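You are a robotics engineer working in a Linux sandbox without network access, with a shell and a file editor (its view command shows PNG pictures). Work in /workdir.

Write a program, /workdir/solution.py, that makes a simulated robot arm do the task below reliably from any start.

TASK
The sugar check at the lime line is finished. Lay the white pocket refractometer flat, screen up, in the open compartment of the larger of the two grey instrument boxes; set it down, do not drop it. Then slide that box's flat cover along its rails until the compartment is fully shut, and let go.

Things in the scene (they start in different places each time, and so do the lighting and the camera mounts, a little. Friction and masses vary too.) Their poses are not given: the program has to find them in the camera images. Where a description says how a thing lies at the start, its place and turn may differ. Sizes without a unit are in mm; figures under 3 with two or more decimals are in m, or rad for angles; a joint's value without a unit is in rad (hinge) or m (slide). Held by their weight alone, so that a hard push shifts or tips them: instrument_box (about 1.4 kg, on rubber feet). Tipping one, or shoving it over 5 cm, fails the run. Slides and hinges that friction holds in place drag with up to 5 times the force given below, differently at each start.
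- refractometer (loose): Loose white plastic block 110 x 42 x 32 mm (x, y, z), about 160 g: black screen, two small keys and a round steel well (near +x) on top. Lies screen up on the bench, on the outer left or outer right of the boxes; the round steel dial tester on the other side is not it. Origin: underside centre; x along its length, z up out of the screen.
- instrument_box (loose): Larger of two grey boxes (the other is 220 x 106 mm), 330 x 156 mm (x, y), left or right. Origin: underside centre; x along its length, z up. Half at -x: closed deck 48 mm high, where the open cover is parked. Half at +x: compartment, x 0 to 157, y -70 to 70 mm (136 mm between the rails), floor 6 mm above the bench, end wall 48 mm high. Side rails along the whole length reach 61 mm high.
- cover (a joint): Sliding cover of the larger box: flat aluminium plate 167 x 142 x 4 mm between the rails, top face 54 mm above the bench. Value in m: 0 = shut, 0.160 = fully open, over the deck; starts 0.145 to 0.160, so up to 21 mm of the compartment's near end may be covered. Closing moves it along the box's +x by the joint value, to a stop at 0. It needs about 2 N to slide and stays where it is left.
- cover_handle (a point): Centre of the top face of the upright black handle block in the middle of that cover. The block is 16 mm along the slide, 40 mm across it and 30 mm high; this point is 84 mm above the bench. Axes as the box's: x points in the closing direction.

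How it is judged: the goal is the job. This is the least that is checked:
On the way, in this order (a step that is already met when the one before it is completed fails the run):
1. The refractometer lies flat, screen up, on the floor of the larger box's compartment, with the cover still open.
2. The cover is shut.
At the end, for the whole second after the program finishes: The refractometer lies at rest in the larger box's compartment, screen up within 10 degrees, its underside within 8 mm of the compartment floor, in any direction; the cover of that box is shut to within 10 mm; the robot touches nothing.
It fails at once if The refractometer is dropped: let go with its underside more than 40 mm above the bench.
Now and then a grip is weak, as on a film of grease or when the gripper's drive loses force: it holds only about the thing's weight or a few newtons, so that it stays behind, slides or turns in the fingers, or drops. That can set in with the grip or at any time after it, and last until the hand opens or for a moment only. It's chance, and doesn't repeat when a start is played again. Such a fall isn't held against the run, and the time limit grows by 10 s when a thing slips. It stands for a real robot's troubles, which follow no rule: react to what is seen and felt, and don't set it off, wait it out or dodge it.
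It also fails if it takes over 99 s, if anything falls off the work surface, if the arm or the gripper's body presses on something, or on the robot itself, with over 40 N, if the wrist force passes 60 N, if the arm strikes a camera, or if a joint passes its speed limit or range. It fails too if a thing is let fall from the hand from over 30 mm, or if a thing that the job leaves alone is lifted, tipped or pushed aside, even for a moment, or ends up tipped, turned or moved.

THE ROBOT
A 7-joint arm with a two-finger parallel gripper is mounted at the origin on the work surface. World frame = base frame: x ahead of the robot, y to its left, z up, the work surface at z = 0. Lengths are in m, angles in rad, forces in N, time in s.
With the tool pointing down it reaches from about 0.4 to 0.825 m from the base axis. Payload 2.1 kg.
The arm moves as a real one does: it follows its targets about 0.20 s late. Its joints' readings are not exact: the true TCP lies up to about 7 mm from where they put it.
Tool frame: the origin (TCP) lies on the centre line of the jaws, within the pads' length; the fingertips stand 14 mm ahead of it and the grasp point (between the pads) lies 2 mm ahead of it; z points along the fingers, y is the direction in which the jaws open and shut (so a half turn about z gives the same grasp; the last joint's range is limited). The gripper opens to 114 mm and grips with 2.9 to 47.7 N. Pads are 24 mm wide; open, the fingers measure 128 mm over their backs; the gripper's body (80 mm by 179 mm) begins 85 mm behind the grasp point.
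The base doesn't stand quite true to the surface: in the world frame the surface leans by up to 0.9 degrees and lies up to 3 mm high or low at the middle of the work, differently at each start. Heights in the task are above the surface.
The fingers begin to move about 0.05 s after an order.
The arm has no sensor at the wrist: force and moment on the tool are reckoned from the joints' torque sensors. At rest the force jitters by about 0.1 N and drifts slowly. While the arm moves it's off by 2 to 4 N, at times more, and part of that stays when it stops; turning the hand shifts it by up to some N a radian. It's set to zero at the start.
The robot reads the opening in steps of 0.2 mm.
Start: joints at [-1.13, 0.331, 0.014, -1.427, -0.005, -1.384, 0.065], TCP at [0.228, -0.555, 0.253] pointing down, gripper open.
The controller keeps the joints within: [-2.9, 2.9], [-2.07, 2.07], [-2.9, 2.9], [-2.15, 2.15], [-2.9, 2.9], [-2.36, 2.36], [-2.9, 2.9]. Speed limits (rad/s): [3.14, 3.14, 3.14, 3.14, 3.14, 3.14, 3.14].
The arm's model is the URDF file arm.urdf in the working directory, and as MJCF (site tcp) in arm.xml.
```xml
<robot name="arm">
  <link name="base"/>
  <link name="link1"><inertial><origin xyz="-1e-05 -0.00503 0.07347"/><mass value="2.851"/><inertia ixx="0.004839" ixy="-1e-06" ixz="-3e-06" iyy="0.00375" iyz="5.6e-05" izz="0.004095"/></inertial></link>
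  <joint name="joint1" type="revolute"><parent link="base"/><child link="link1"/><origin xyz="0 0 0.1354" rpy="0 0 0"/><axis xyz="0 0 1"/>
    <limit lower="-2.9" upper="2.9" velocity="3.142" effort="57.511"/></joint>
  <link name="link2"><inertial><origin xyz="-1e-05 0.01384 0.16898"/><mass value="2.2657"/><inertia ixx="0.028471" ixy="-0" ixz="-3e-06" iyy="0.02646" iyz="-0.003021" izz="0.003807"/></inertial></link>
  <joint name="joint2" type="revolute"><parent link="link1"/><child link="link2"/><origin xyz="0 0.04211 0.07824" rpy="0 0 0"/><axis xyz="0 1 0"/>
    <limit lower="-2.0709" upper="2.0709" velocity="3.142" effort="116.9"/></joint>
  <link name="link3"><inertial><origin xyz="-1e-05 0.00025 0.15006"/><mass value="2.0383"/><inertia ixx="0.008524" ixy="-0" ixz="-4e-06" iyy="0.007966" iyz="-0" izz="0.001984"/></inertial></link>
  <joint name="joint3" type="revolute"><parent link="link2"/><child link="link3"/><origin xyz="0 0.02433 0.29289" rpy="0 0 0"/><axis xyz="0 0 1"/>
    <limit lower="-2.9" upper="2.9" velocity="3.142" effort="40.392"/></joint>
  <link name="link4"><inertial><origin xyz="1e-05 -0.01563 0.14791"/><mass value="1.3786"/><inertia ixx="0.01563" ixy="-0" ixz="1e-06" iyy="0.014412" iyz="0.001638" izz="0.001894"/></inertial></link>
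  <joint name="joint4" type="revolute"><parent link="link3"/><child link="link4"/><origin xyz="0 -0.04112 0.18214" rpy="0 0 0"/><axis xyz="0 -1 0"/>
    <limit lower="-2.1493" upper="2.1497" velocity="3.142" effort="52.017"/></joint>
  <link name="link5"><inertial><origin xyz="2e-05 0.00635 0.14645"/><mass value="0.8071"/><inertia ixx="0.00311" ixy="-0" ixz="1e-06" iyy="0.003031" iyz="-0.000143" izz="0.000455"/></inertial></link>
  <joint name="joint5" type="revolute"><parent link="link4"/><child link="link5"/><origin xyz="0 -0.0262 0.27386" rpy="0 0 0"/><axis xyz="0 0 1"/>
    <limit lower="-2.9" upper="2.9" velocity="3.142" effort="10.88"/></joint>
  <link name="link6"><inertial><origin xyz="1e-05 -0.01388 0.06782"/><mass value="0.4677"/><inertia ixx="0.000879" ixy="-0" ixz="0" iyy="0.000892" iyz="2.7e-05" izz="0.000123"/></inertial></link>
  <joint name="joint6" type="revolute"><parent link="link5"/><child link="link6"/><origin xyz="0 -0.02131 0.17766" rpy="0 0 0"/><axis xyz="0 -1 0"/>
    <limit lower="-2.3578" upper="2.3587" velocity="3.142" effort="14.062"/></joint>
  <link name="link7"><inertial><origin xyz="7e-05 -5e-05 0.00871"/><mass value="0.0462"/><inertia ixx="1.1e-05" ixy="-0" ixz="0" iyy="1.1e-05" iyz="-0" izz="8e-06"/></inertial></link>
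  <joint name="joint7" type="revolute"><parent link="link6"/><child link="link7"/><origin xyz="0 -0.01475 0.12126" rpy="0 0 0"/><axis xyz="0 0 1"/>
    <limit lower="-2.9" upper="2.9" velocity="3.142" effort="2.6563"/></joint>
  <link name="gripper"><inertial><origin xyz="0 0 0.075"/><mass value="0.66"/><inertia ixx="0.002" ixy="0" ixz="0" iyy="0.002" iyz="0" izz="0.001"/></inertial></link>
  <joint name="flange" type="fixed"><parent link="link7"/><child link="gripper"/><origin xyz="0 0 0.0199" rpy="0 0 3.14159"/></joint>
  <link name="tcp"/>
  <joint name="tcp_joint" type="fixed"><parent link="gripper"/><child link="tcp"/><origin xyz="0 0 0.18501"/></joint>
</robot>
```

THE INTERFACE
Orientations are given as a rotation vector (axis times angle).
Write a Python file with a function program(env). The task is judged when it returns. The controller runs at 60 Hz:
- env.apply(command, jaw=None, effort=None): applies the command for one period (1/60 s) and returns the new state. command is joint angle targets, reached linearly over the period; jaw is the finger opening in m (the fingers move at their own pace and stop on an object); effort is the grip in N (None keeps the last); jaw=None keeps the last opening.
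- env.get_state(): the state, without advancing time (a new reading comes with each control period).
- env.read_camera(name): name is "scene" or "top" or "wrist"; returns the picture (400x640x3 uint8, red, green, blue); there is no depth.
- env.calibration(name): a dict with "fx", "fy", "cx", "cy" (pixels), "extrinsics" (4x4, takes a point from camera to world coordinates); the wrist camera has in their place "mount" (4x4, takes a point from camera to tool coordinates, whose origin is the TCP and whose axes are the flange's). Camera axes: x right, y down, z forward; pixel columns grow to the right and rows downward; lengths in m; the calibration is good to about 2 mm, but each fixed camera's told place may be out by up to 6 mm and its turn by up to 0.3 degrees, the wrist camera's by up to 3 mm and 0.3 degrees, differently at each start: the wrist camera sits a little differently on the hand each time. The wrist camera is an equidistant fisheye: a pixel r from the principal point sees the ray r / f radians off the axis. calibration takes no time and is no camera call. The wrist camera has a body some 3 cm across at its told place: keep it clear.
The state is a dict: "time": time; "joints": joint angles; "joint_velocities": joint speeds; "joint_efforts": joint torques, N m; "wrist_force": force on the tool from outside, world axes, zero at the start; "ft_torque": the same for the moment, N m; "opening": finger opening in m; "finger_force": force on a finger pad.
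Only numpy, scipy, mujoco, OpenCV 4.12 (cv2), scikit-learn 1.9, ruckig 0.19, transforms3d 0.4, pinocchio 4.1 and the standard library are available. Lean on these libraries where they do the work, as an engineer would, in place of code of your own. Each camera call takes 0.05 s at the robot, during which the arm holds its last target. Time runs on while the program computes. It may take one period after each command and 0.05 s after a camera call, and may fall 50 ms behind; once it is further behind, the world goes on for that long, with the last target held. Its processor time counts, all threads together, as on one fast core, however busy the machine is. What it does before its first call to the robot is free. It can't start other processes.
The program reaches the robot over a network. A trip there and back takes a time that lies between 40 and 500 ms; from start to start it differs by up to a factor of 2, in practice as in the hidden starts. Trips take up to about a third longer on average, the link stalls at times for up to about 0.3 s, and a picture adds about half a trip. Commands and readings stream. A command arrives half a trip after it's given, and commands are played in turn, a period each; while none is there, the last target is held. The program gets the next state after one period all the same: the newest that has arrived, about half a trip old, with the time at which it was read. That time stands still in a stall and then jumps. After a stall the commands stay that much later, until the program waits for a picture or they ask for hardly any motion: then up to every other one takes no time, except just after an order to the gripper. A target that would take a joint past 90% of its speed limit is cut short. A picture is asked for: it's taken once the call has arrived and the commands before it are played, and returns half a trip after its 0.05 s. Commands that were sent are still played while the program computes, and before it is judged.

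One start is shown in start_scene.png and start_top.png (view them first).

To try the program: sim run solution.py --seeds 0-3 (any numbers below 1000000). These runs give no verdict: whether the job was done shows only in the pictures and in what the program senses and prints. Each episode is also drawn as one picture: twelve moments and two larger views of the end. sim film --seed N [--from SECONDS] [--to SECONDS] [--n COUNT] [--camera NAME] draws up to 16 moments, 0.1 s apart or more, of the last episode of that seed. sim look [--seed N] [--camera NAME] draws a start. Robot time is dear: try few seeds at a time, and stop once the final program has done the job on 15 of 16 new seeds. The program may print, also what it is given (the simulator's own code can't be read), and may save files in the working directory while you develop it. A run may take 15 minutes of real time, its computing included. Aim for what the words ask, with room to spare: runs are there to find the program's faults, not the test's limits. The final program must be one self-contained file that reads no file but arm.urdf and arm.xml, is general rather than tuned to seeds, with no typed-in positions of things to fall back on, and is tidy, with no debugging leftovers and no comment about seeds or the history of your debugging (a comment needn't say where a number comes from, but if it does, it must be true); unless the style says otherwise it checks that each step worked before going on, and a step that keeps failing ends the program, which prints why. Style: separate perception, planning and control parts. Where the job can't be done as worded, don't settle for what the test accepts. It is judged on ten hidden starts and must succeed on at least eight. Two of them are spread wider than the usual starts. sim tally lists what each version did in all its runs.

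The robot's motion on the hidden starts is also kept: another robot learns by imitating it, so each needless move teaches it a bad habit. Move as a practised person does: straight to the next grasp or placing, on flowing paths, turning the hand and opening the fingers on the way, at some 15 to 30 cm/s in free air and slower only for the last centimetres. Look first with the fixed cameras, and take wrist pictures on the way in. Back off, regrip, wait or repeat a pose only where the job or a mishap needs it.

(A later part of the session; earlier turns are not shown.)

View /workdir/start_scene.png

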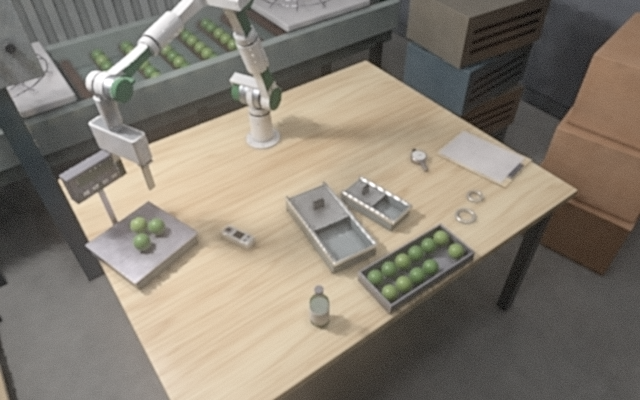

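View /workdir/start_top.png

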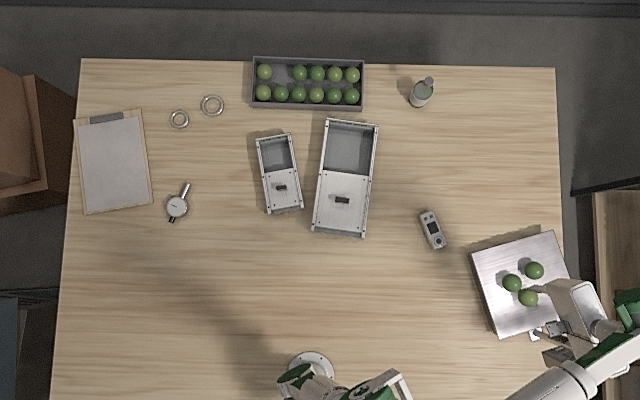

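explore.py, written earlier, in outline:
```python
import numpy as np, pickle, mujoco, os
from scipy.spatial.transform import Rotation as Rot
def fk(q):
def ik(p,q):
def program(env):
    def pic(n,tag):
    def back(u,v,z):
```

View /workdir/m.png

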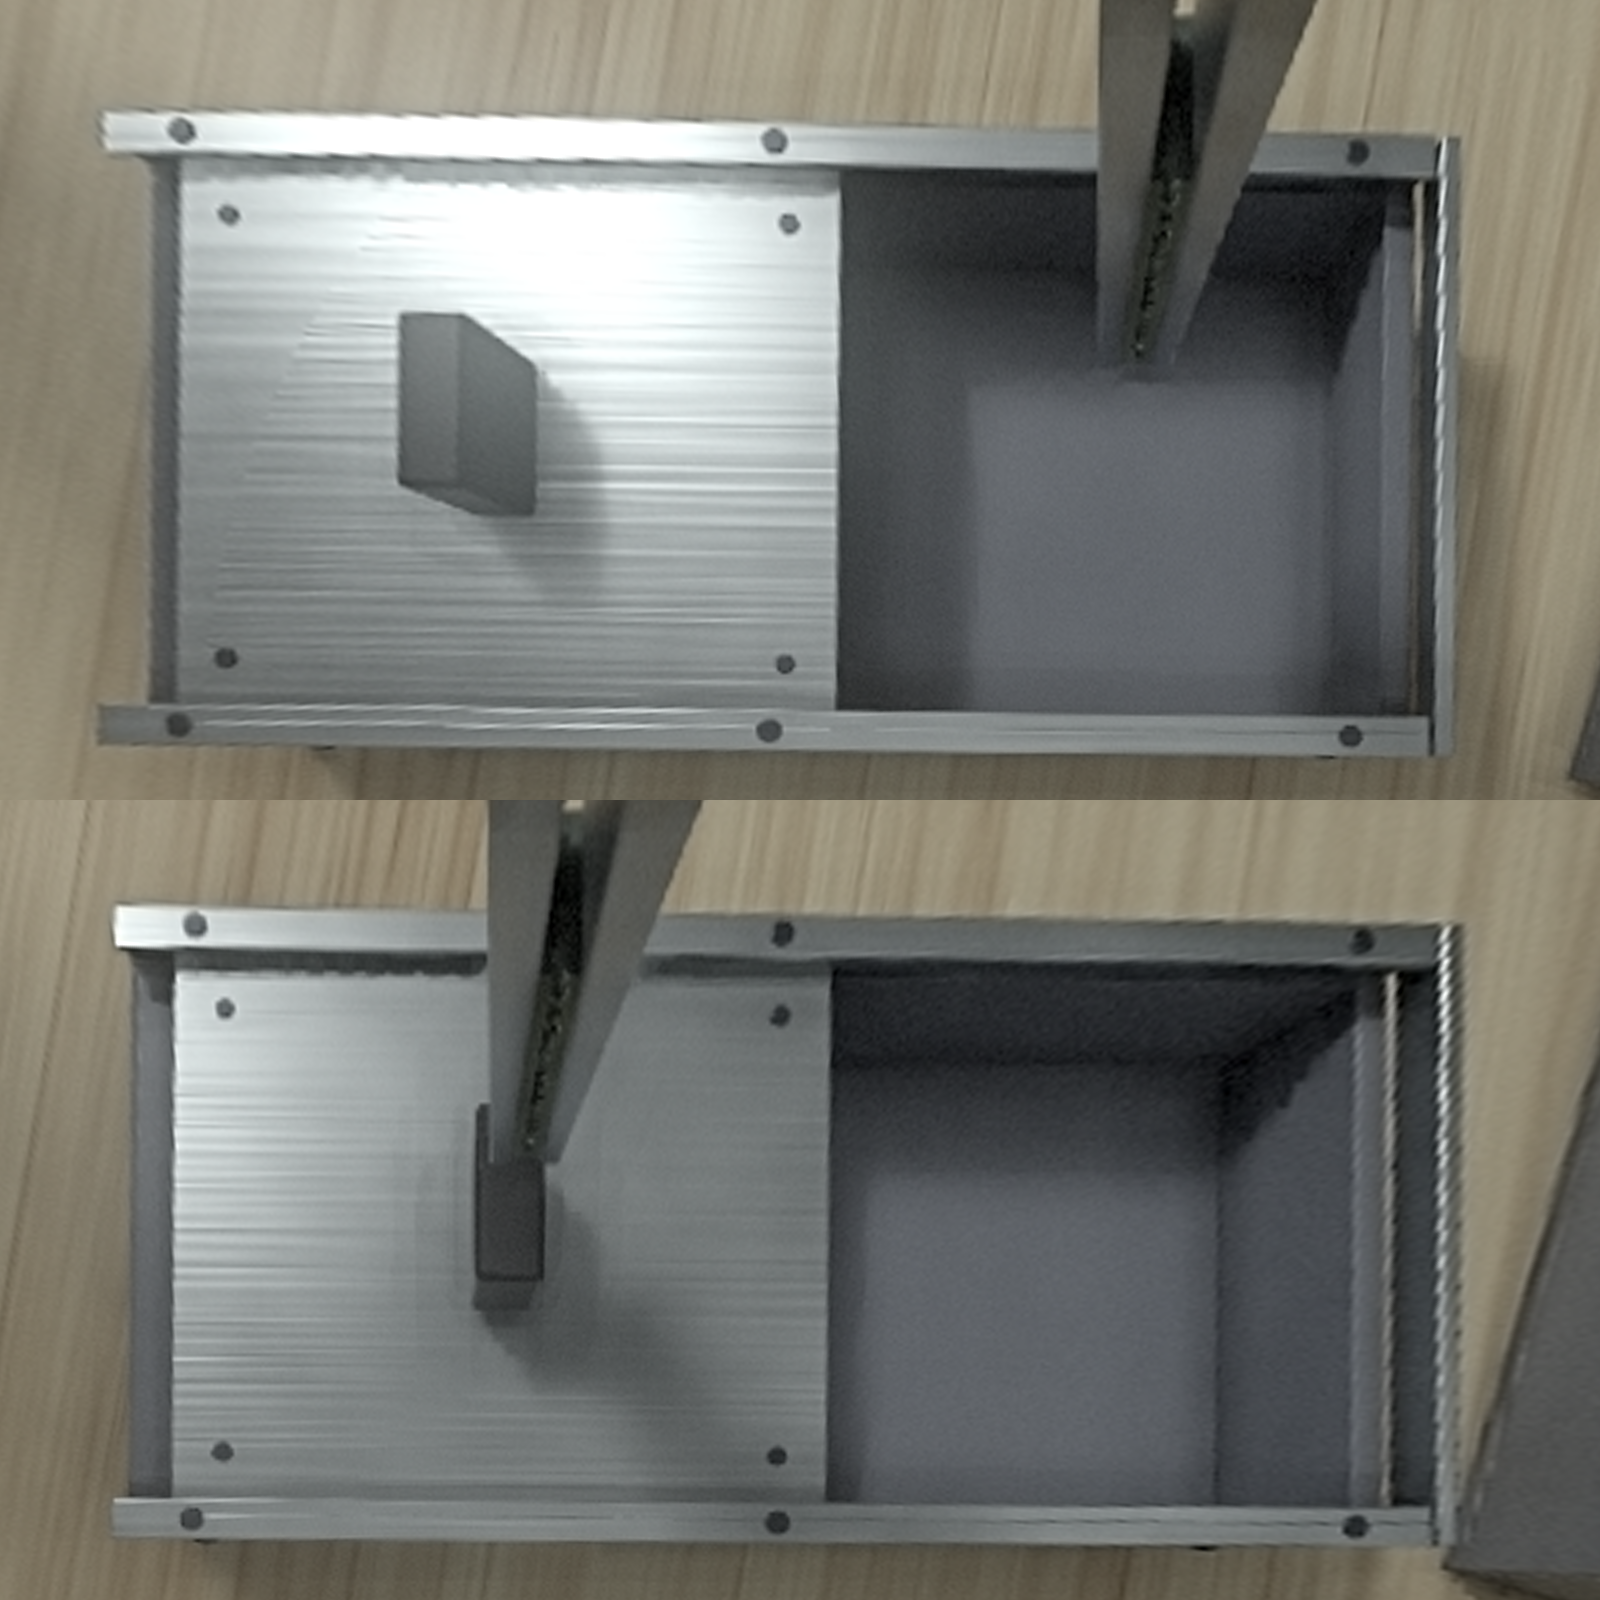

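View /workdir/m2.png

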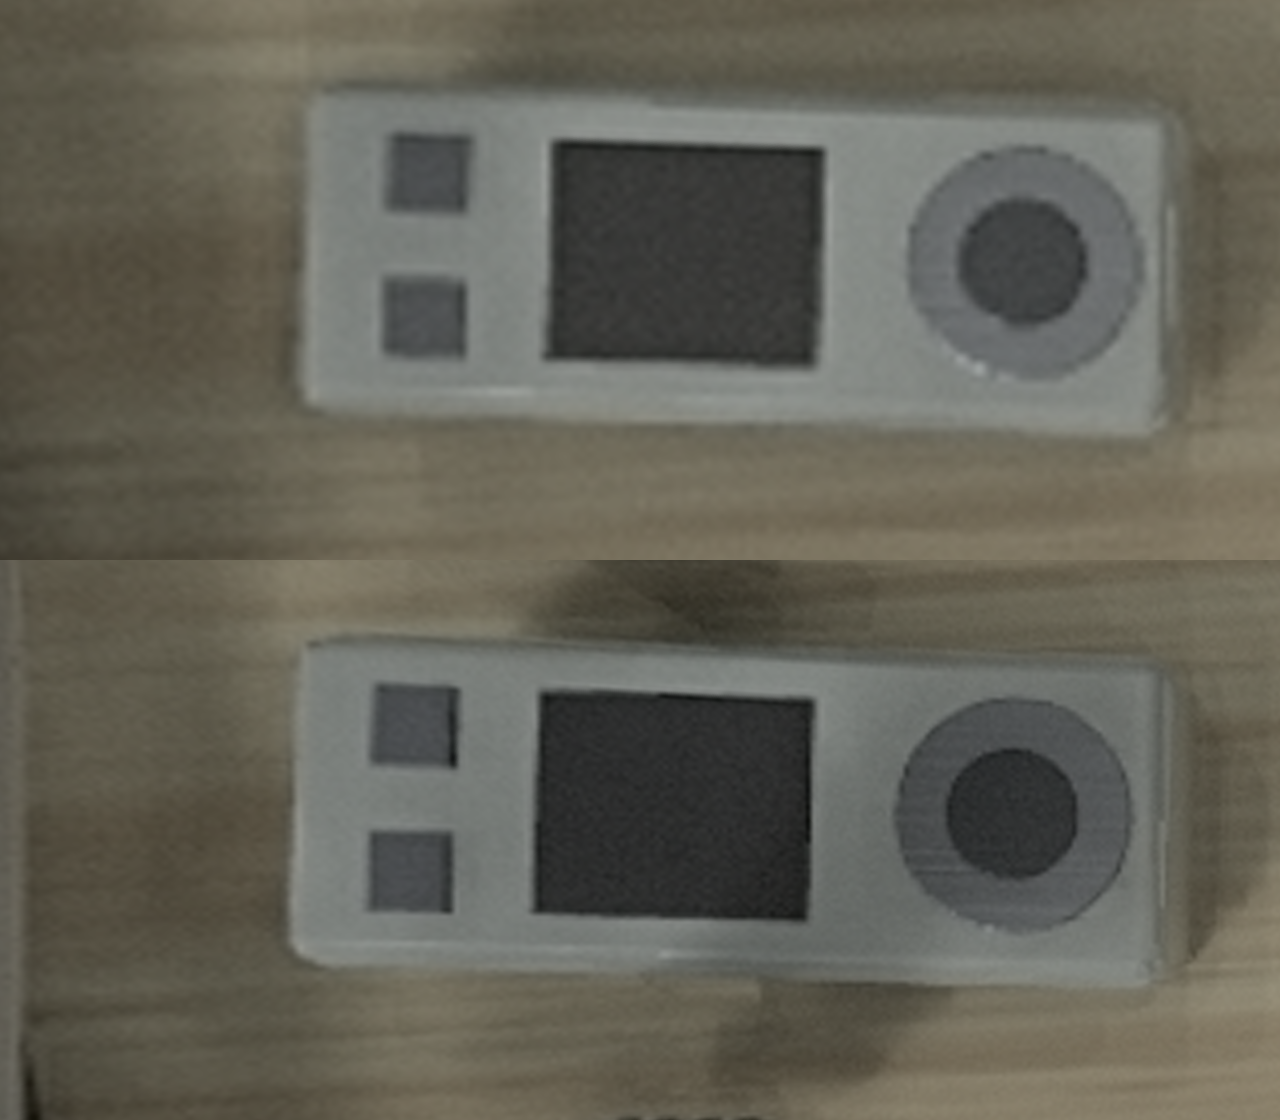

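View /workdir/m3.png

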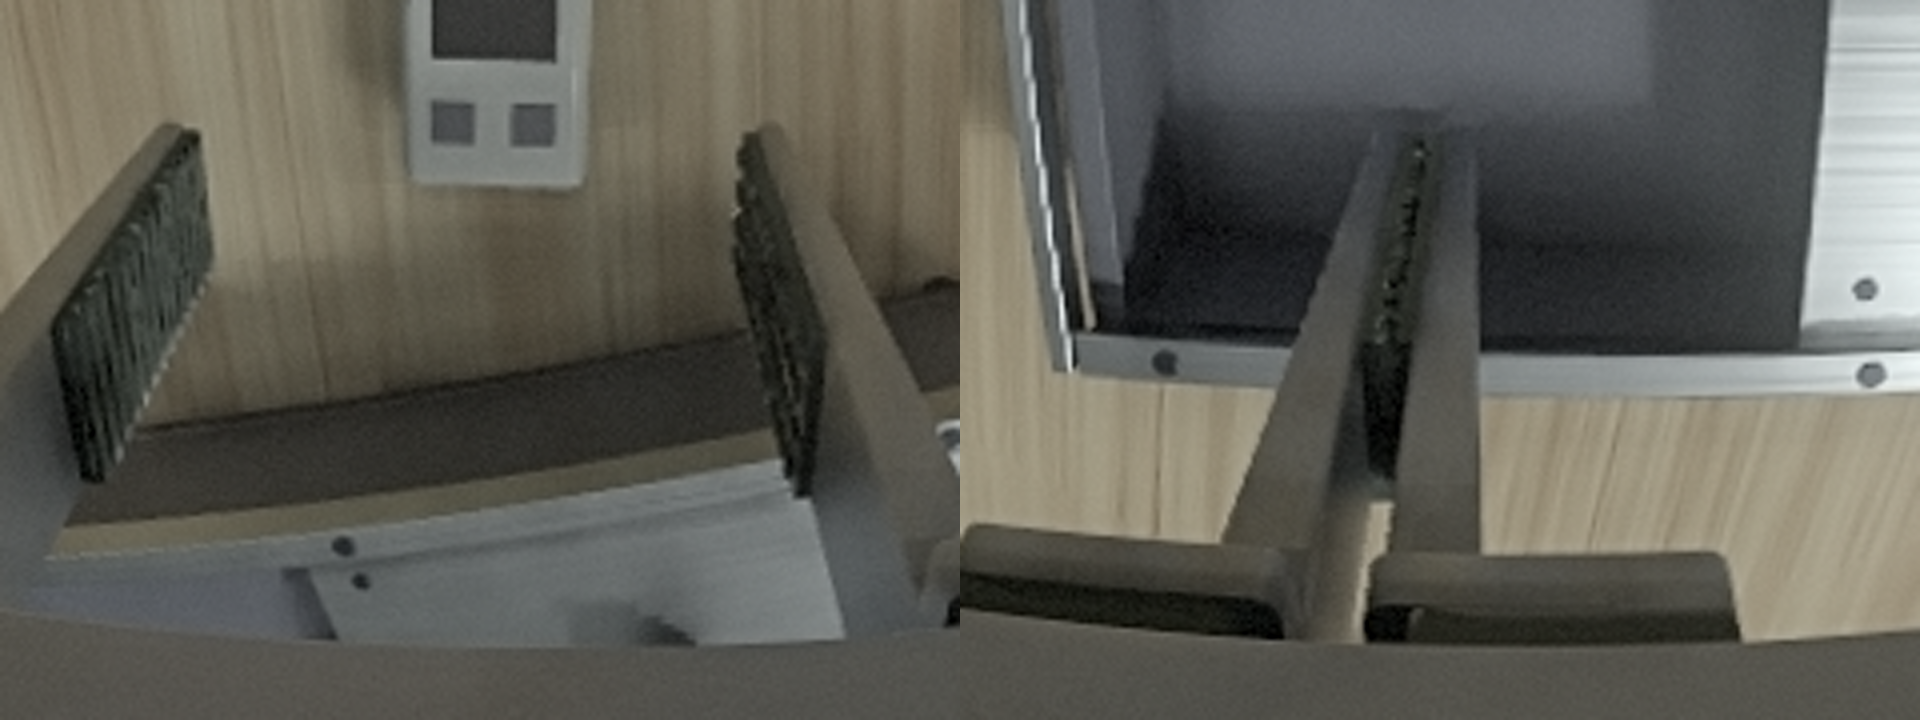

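```bash
cd /workdir; cat > perc.py <<'E'
"""Stow the refractometer in the larger instrument box and slide the cover shut.

Perception  finds the refractometer and the box in the top and wrist pictures.
Planning    turns their poses into hand poses and smooth paths.
Control     plays the paths and watches the fingers and the force on the tool.
Task        runs the steps, checks each one and recovers from slips.

Units are m, rad, N and s. Poses of things are 4x4 matrices in the world frame.
"""
from dataclasses import dataclass
from itertools import combinations, product

import cv2
import mujoco
import numpy as np
from scipy.ndimage import gaussian_filter1d
from scipy.optimize import least_squares
from scipy.spatial.transform import Rotation

# The refractometer, and the marks on its top face, in its own frame.
METER_SIZE = np.array([0.110, 0.042, 0.032])
METER_SCREEN = (-0.0078, 0.0, 0.017, 0.014)                     # x, y, half sizes
METER_KEYS = [(-0.040, y, 0.005, 0.005) for y in (-0.009, 0.009)]
WELL_X, WELL_RADIUS, PRISM_RADIUS = 0.035, 0.0147, 0.008

# The larger box, in its own frame.
BOX_HALF = np.array([0.165, 0.078])
RAIL_INNER_Y, RAIL_TOP = 0.068, 0.061
FLOOR_TOP, COMPARTMENT_END = 0.006, 0.157
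COVER_TOP, COVER_HALF_LENGTH, COVER_SHUT_X, COVER_TRAVEL = 0.054, 0.0835, 0.0825, 0.160
HANDLE_HALF, HANDLE_TOP = np.array([0.008, 0.020]), 0.084
RAIL_SCREWS = np.array(list(product((-0.145, 0.0, 0.145), (-0.073, 0.073), [RAIL_TOP])))
COVER_SCREWS = np.array(list(product((-0.0715, 0.0715), (-0.056, 0.056), [COVER_TOP])))


def frame(position=(0.0, 0.0, 0.0), yaw=0.0, pitch=0.0, roll=0.0):
    pose = np.eye(4)
    pose[:3, :3] = Rotation.from_euler("ZYX", [yaw, pitch, roll]).as_matrix()
    pose[:3, 3] = position
    return pose


def transform(pose, points):
    return np.asarray(points) @ pose[:3, :3].T + pose[:3, 3]


def nudged(pose, step):
    """The pose moved by a shift and a rotation vector, both along its own axes."""
    change = frame(step[:3])
    change[:3, :3] = Rotation.from_rotvec(step[3:6]).as_matrix()
    return pose @ change


def heading(pose):
    return np.arctan2(pose[1, 0], pose[0, 0])


def tilt(pose):
    return np.arccos(np.clip(pose[2, 2], -1.0, 1.0))


# ================================ Perception ================================

@dataclass
class Box:
    pose: np.ndarray
    cover: float            # how far the cover stands open


class View:
    """A picture and the camera that took it; a wrist picture comes with the tool pose."""

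    def __init__(self, image, calibration, tool=None):
        self.tool = tool
        self.camera = calibration["extrinsics"] if tool is None else tool @ calibration["mount"]
        self.from_world = np.linalg.inv(self.camera)
        self.focal = np.array([calibration["fx"], calibration["fy"]])
        self.centre = np.array([calibration["cx"], calibration["cy"]])
        rgb = image.astype(np.float32)
        self.grey = rgb.mean(axis=2)
        self.warmth = (rgb[..., 0] - rgb[..., 2]) / (self.grey + 10.0)      # high on wood

    def project(self, points):
        local = transform(self.from_world, points)
        if self.tool is None:
            scale = 1.0 / local[..., 2]
        else:
            off_axis = np.hypot(local[..., 0], local[..., 1]) + 1e-12
            scale = np.arctan2(off_axis, local[..., 2]) / off_axis
        return self.centre + self.focal * local[..., :2] * scale[..., None]

    def sample(self, channel, points):
        pixels = self.project(points).astype(np.float32)
        return cv2.remap(channel, pixels, None, cv2.INTER_LINEAR, borderMode=cv2.BORDER_REPLICATE)

    def rectify(self, channel, plane, half, cell):
        """The picture laid on the xy plane of a frame: columns along x, rows along y."""
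        pixel = np.linalg.norm(plane[:3, 3] - self.camera[:3, 3]) / self.focal[0]
        if cell > 1.3 * pixel:
            channel = cv2.GaussianBlur(channel, (0, 0), 0.4 * cell / pixel)
        x, y = grid(half, cell)
        return self.sample(channel, transform(plane, np.dstack([x, y, np.zeros_like(x)])))


def grid(half, cell):
    nx, ny = np.round(np.broadcast_to(half, 2) / cell).astype(int)
    return np.meshgrid(np.arange(-nx, nx + 1) * cell, np.arange(-ny, ny + 1) * cell)


class Pattern:
    """The look of a thing from above, for finding it by normalised correlation."""
    DRAW_CELL = 0.0005

    def __init__(self, half, height, shade, rim=0.0):
        self.half, self.height, self.rim = np.asarray(half), height, rim
        x, y = grid(self.half + rim, self.DRAW_CELL)
        self.shade = shade(x, y).astype(np.float32)
        self.outside = (~within(x, y, 0.0, 0.0, *half)).astype(np.float32)
        self.templates = {}

    def at(self, cell):
        """Templates of the thing's shading and of the wood around it."""
        if cell not in self.templates:
            self.templates[cell] = [self._shrink(self.shade, self.half - 0.6 * cell, cell),
                                    self._shrink(self.outside, self.half + self.rim, cell)]
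        return self.templates[cell]

    def _shrink(self, drawing, half, cell):
        x, y = (np.float32(axis / self.DRAW_CELL + (size - 1) / 2)
                for axis, size in zip(grid(half, cell), drawing.shape[::-1]))
        blurred = cv2.GaussianBlur(drawing, (0, 0), 0.6 * cell / self.DRAW_CELL)
        return cv2.remap(blurred, x, y, cv2.INTER_LINEAR, borderMode=cv2.BORDER_REPLICATE)

    def search(self, view, guess, reach, yaws, cell):
        """(score, pose) at each turn from the guess, shifted by up to reach; best first."""
        plane = guess @ frame((0.0, 0.0, self.height))
        channels = [view.grey, view.warmth] if self.rim else [view.grey]
        extent = np.hypot(*(self.half + self.rim + reach))
        maps = [view.rectify(channel, plane, extent, cell) for channel in channels]
        middle, steps = (maps[0].shape[0] - 1) / 2, round(reach / cell)
        found = []
        for yaw in yaws:
            turn = np.array([[np.cos(yaw), -np.sin(yaw)], [np.sin(yaw), np.cos(yaw)]])
            score = 0.0
            for image, template in zip(maps, self.at(cell)):
                size = np.array(template.shape[::-1]) + 2 * steps
                warp = np.column_stack([turn, middle - turn @ ((size - 1) / 2)])
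                window = cv2.warpAffine(image, warp, size,
                                        flags=cv2.INTER_LINEAR | cv2.WARP_INVERSE_MAP)
                score = score + cv2.matchTemplate(window, template, cv2.TM_CCOEFF_NORMED)
            _, best, _, peak = cv2.minMaxLoc(score)
            shift = turn @ (np.array(peak) - steps) * cell
            found.append((best / len(maps), guess @ frame((*shift, 0.0), yaw)))
        return ranked(found)

    def search_widely(self, view, guess, reach, coarse, fine):
        """The best (score, pose) at any turn: a coarse sweep, then a close look at the best."""
        sweep = self.search(view, guess, reach, np.radians(np.arange(0, 360, 12)), coarse)
        turns = np.radians(np.arange(-7.5, 8, 1.5))
        return ranked(self.search(view, pose, 2 * coarse, turns, fine)[0]
                      for _, pose in sweep[:6])[0]


def ranked(scored):
    return sorted(scored, key=lambda item: -item[0])


def within(x, y, centre_x, centre_y, half_x, half_y):
    return (abs(x - centre_x) <= half_x) & (abs(y - centre_y) <= half_y)


def meter_shade(x, y):
    from_well = np.hypot(x - WELL_X, y)
    return np.select([within(x, y, *METER_SCREEN), from_well < PRISM_RADIUS,
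                      from_well < WELL_RADIUS,
                      within(x, y, *METER_KEYS[0]) | within(x, y, *METER_KEYS[1])],
                     [0.1, 0.2, 0.65, 0.5], 1.0)


def open_box_shade(x, y):
    handle_x = COVER_SHUT_X - 0.95 * COVER_TRAVEL
    compartment = ((x > handle_x + COVER_HALF_LENGTH) & (x < COMPARTMENT_END)
                   & (abs(y) < RAIL_INNER_Y))
    return np.select([within(x, y, handle_x, 0.0, *HANDLE_HALF), compartment], [0.2, 0.35], 1.0)


def meter_edges():
    """Points on the outlines of the dark marks, and the directions out of the marks."""
    edges = []
    for x, y, *half in [METER_SCREEN, *METER_KEYS]:
        for axis, sign in product((0, 1), (-1, 1)):
            normal, along = sign * np.eye(2)[axis], np.eye(2)[1 - axis]
            span = half[1 - axis] - 0.002
            edges += [((x, y) + normal * half[axis] + along * offset, normal)
                      for offset in np.linspace(-span, span, round(span / 0.001) + 1)]
    for radius, angle in product((PRISM_RADIUS, WELL_RADIUS), np.radians(np.arange(0, 360, 18))):
        normal = np.array([np.cos(angle), np.sin(angle)])
        edges.append(((WELL_X, 0.0) + radius * normal, normal))
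    points, normals = np.transpose(edges, (1, 0, 2))
    return np.insert(points, 2, METER_SIZE[2], axis=1), np.insert(normals, 2, 0.0, axis=1)


METER_PATTERN = Pattern(METER_SIZE[:2] / 2, METER_SIZE[2], meter_shade)
BOX_PATTERN = Pattern(BOX_HALF, COVER_TOP, open_box_shade, rim=0.025)
EDGE_POINTS, EDGE_NORMALS = meter_edges()


def fit_meter(view, guess, tilt_spread):
    """Refine a refractometer pose on the edges of its marks: (share of edges that agree, pose)."""
    pose, step = guess, 0.00025
    for reach in (0.003, 0.002, 0.0015):
        offsets = np.arange(-reach, reach + step / 2, step)
        probes = EDGE_POINTS[:, None] + offsets[:, None] * EDGE_NORMALS[:, None]
        profiles = view.sample(view.grey, transform(pose, probes))
        slopes = gaussian_filter1d(profiles, 2.0, axis=1, order=1, mode="nearest")
        weights = np.maximum(slopes - 0.6 * slopes.max(axis=1, keepdims=True), 0.0) + 1e-9
        shifts = weights @ offsets / weights.sum(axis=1)
        clear = slopes.max(axis=1) > 0.008 * profiles.mean(axis=1)
        seen = view.project(transform(pose, EDGE_POINTS + shifts[:, None] * EDGE_NORMALS))
        tangents = (view.project(transform(pose, EDGE_POINTS + step * np.cross(EDGE_NORMALS, (0, 0, 1))))
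                    - view.project(transform(pose, EDGE_POINTS)))
        across = tangents[:, ::-1] * (1, -1) / np.linalg.norm(tangents, axis=1, keepdims=True)

        def errors(change):
            moved = nudged(pose, change)
            miss = ((view.project(transform(moved, EDGE_POINTS)) - seen) * across).sum(axis=1)
            return np.r_[miss * clear, guess[:3, :2].T @ moved[:3, 2] / tilt_spread]

        fit = least_squares(errors, np.zeros(6), loss="soft_l1", f_scale=0.5, x_scale="jac",
                            max_nfev=8)
        pose = nudged(pose, fit.x)
    return np.mean(clear & (abs(fit.fun[:-2]) < 0.7)), pose


def dark_spots(view, plane):
    """Pixels of screw-sized dark spots near a plane, and their places on it as x + iy."""
    half, cell = BOX_HALF + 0.05, 0.001
    shade = cv2.GaussianBlur(np.log(view.rectify(view.grey, plane, half, cell) + 30.0), (0, 0), 1.6)
    xx, xy, yy = (cv2.Sobel(shade, -1, dx, 2 - dx, scale=0.25) for dx in (2, 1, 0))
    strength = (xx + yy) / 2 - np.hypot((xx - yy) / 2, xy)      # lesser curvature
    peaks = (strength == cv2.dilate(strength, np.ones((7, 7)))) & (strength > 0.008)
    x, y = grid(half, cell)
    weight = np.maximum(strength, 0.0).astype(float) ** 2
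    total, sum_x, sum_y = (cv2.blur(weight * term, (5, 5))[peaks] for term in (1.0, x, y))
    places = np.column_stack([sum_x / total, sum_y / total, np.zeros_like(total)])
    return view.project(transform(plane, places)), places[:, 0] + 1j * places[:, 1]


def match_rail_screws(spots):
    """The spot at each rail screw (-1: none), by the similarity that explains most of them."""
    screws = RAIL_SCREWS[:, 0] + 1j * RAIL_SCREWS[:, 1]
    near = [spots[abs(spots - screw) < 0.04] for screw in screws]
    best_cost, best = np.inf, np.full(len(screws), -1)
    for i, j in combinations(range(len(screws)), 2):
        for first, second in product(near[i], near[j]):
            gain = (second - first) / (screws[j] - screws[i])
            if abs(abs(gain) - 1.0) < 0.07 and abs(np.angle(gain)) < 0.15:
                misses = abs((first + gain * (screws - screws[i]))[:, None] - spots)
                cost = np.minimum(misses.min(axis=1), 0.005).sum()
                if cost < best_cost:
                    best_cost = cost
                    best = np.where(misses.min(axis=1) < 0.005, misses.argmin(axis=1), -1)
    return best


def cover_screws(cover):
    return COVER_SCREWS + (COVER_SHUT_X - cover, 0.0, 0.0)


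def fit_box(view, guess):
    """The box and its cover from the screws in a wrist picture, or None."""
    pixels, spots = dark_spots(view, guess @ frame((0.0, 0.0, RAIL_TOP)))

    def solve(matches, start):
        used = np.flatnonzero(matches >= 0)

        def errors(values):
            pose = nudged(guess, values)
            screws = np.vstack([RAIL_SCREWS, cover_screws(values[6])])[used]
            miss = view.project(transform(pose, screws)) - pixels[matches[used]]
            return np.r_[miss.ravel(), pose[:2, 2] / 0.04]

        fit = least_squares(errors, start, loss="soft_l1", f_scale=0.7, x_scale=0.01)
        return fit.x, np.linalg.norm(fit.fun[:-2].reshape(-1, 2), axis=1)

    on_rails = match_rail_screws(spots)
    if np.sum(on_rails >= 0) < 4:
        return None
    values, _ = solve(on_rails, np.zeros(7))
    covers = np.arange(-0.005, COVER_TRAVEL + 0.005, 0.001)
    expected = view.project(transform(nudged(guess, values), [cover_screws(c) for c in covers]))
    misses = np.linalg.norm(expected[:, :, None] - pixels, axis=3)
    best = np.minimum(misses.min(axis=2), 3.0).sum(axis=1).argmin()
    on_cover = np.where(misses[best].min(axis=1) < 3.0, misses[best].argmin(axis=1), -1)
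    if np.sum(on_cover >= 0) < 2:
        return None
    values, left = solve(np.r_[on_rails, on_cover], np.r_[values[:6], covers[best]])
    global DBG; DBG = (on_rails, on_cover, left, len(spots))
    return Box(nudged(guess, values), values[6]) if np.sum(left < 1.5) >= 6 else None
E
cat > t1.py <<'E'
import pickle,time,glob,numpy as np,cv2
cv2.setNumThreads(1)
import perc as S
from explore import fk
np.set_printoptions(precision=2,suppress=True,linewidth=200)
d=pickle.load(open('data/explore1.pkl','rb'))
def show(T): return np.r_[T[:3,3]*1e3,np.degrees(S.Rotation.from_matrix(T[:3,:3]).as_euler('ZYX'))]
v=S.View(d['pics'][0]['im'],d['cal']['top']);g=S.frame((.6,0,0))
for k in range(2):
    t=time.process_time();sb,B=S.BOX_PATTERN.search_widely(v,g,.45,.010,.003);t1=time.process_time();sm,M=S.METER_PATTERN.search_widely(v,g,.55,.005,.002);print(sb,show(B),sm,show(M),t1-t,time.process_time()-t1)
for p in d['pics']:
    if p['cam']!='wrist':continue
    v=S.View(p['im'],d['cal']['wrist'],fk(p['after']['joints']))
    if p['tag'] in('hover_moving','hover','low','at','held'):
        t=time.process_time();s,P=S.METER_PATTERN.search(v,M,.03,np.radians(np.arange(-9,10,3)),.0015)[0]
        a,P2=S.fit_meter(v,P,.01);print(p['tag'],s,a,show(P2),time.process_time()-t); a,P2=S.fit_meter(v,P,1);print('     free',a,show(P2))
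    if p['tag'] in('box','boxempty','handle','handle2'):
        t=time.process_time();b=S.fit_box(v,B);print(p['tag'],b and (show(b.pose),b.cover),S.DBG,time.process_time()-t)
E
python3 t1.py; for s in $(seq 6 23); do sim look --seed $s --camera top >/dev/null; done; ls pics
```

```text
0.8861008882522583 [ 482.71 -123.07    0.      9.      0.      0.  ] 0.9076589941978455 [ 446.59 -330.72    0.    -94.5     0.      0.  ] 0.13985696000000014 0.06924003999999995
0.8861008882522583 [ 482.71 -123.07    0.      9.      0.      0.  ] 0.9076589941978455 [ 446.59 -330.72    0.    -94.5     0.      0.  ] 0.1211203999999999 0.05359605000000012
hover_moving 0.9278193712234497 0.9923076923076923 [ 454.88 -335.04   -4.5   -95.81    0.09   -0.02] 0.01982924999999991
     free 0.9923076923076923 [ 454.79 -334.43   -5.25  -95.76    0.87   -0.38]
hover 0.9438113570213318 0.9846153846153847 [ 449.43 -341.     -1.38  -95.4     0.21   -0.01] 0.01847739000000015
     free 0.9692307692307692 [ 449.62 -339.7    -2.95  -95.3     2.01   -0.03]
low 0.9438413381576538 0.9384615384615385 [ 450.44 -340.16   -0.35  -95.28    0.12   -0.01] 0.01617117999999995
     free 0.9384615384615385 [ 450.49 -339.84   -0.71  -95.25    0.53   -0.01]
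at 0.9504277110099792 0.9076923076923077 [ 450.3  -340.25    0.56  -95.31    0.13    0.01] 0.016999009999999926
     free 0.9153846153846154 [ 450.41 -340.06    0.36  -95.3     0.38    0.15]
held 0.9179840683937073 0.8692307692307693 [ 449.72 -340.46    0.76  -94.75    0.13    0.02] 0.018053080000000055
     free 0.9 [ 449.93 -340.23    0.51  -94.73    0.44    0.34]
box (array([ 485.86, -131.96,    1.72,    8.82,    0.07,    0.21]), np.float64(0.151661979979847)) (array([13, 66, 11, 65, 12, 67]), array([20, 48, 21, 47]), array([0.62, 0.2 , 0.53, 1.01, 0.37, 2.14, 0.28, 0.92, 0.39, 0.33]), 92) 0.028757839999999923
boxempty (array([ 484.45, -132.26,    1.73,    8.75,    0.47,    0.29]), np.float64(0.15186858346534843)) (array([10, 55, 11, 52, 12, 51]), array([20, 39, 19, 38]), array([0.73, 0.13, 0.21, 0.4 , 0.22, 0.11, 0.45, 0.85, 0.43, 0.56]), 68) 0.030241359999999995
handle (array([ 485.02, -129.87,    1.58,    8.95,    0.39,    0.5 ]), np.float64(0.15093469184211752)) (array([14, 79, 15, 80, 16, 78]), array([27, 55, 28, 54]), array([0.39, 0.21, 0.43, 0.19, 0.21, 0.18, 0.67, 0.91, 0.67, 1.  ]), 96) 0.029139510000000035
handle2 (array([ 481.6 , -130.03,    2.09,    9.02,    0.59,    0.16]), np.float64(0.15172420790440466)) (array([ 6, 48,  7, 50, -1, -1]), array([-1, 37, 15, 38]), array([0.12, 1.35, 0.4 , 0.37, 1.37, 0.49, 0.15]), 62) 0.033359419999999806
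film_3_1.png
look_1.png
look_10.png
look_11.png
look_12.png
look_13.png
look_14.png
look_15.png
look_16.png
look_17.png
look_18.png
look_19.png
look_2.png
look_20.png
look_21.png
look_22.png
look_23.png
look_24.png
look_25.png
look_3.png
look_4.png
look_5.png
look_6.png
look_7.png
look_8.png
look_9.png
```

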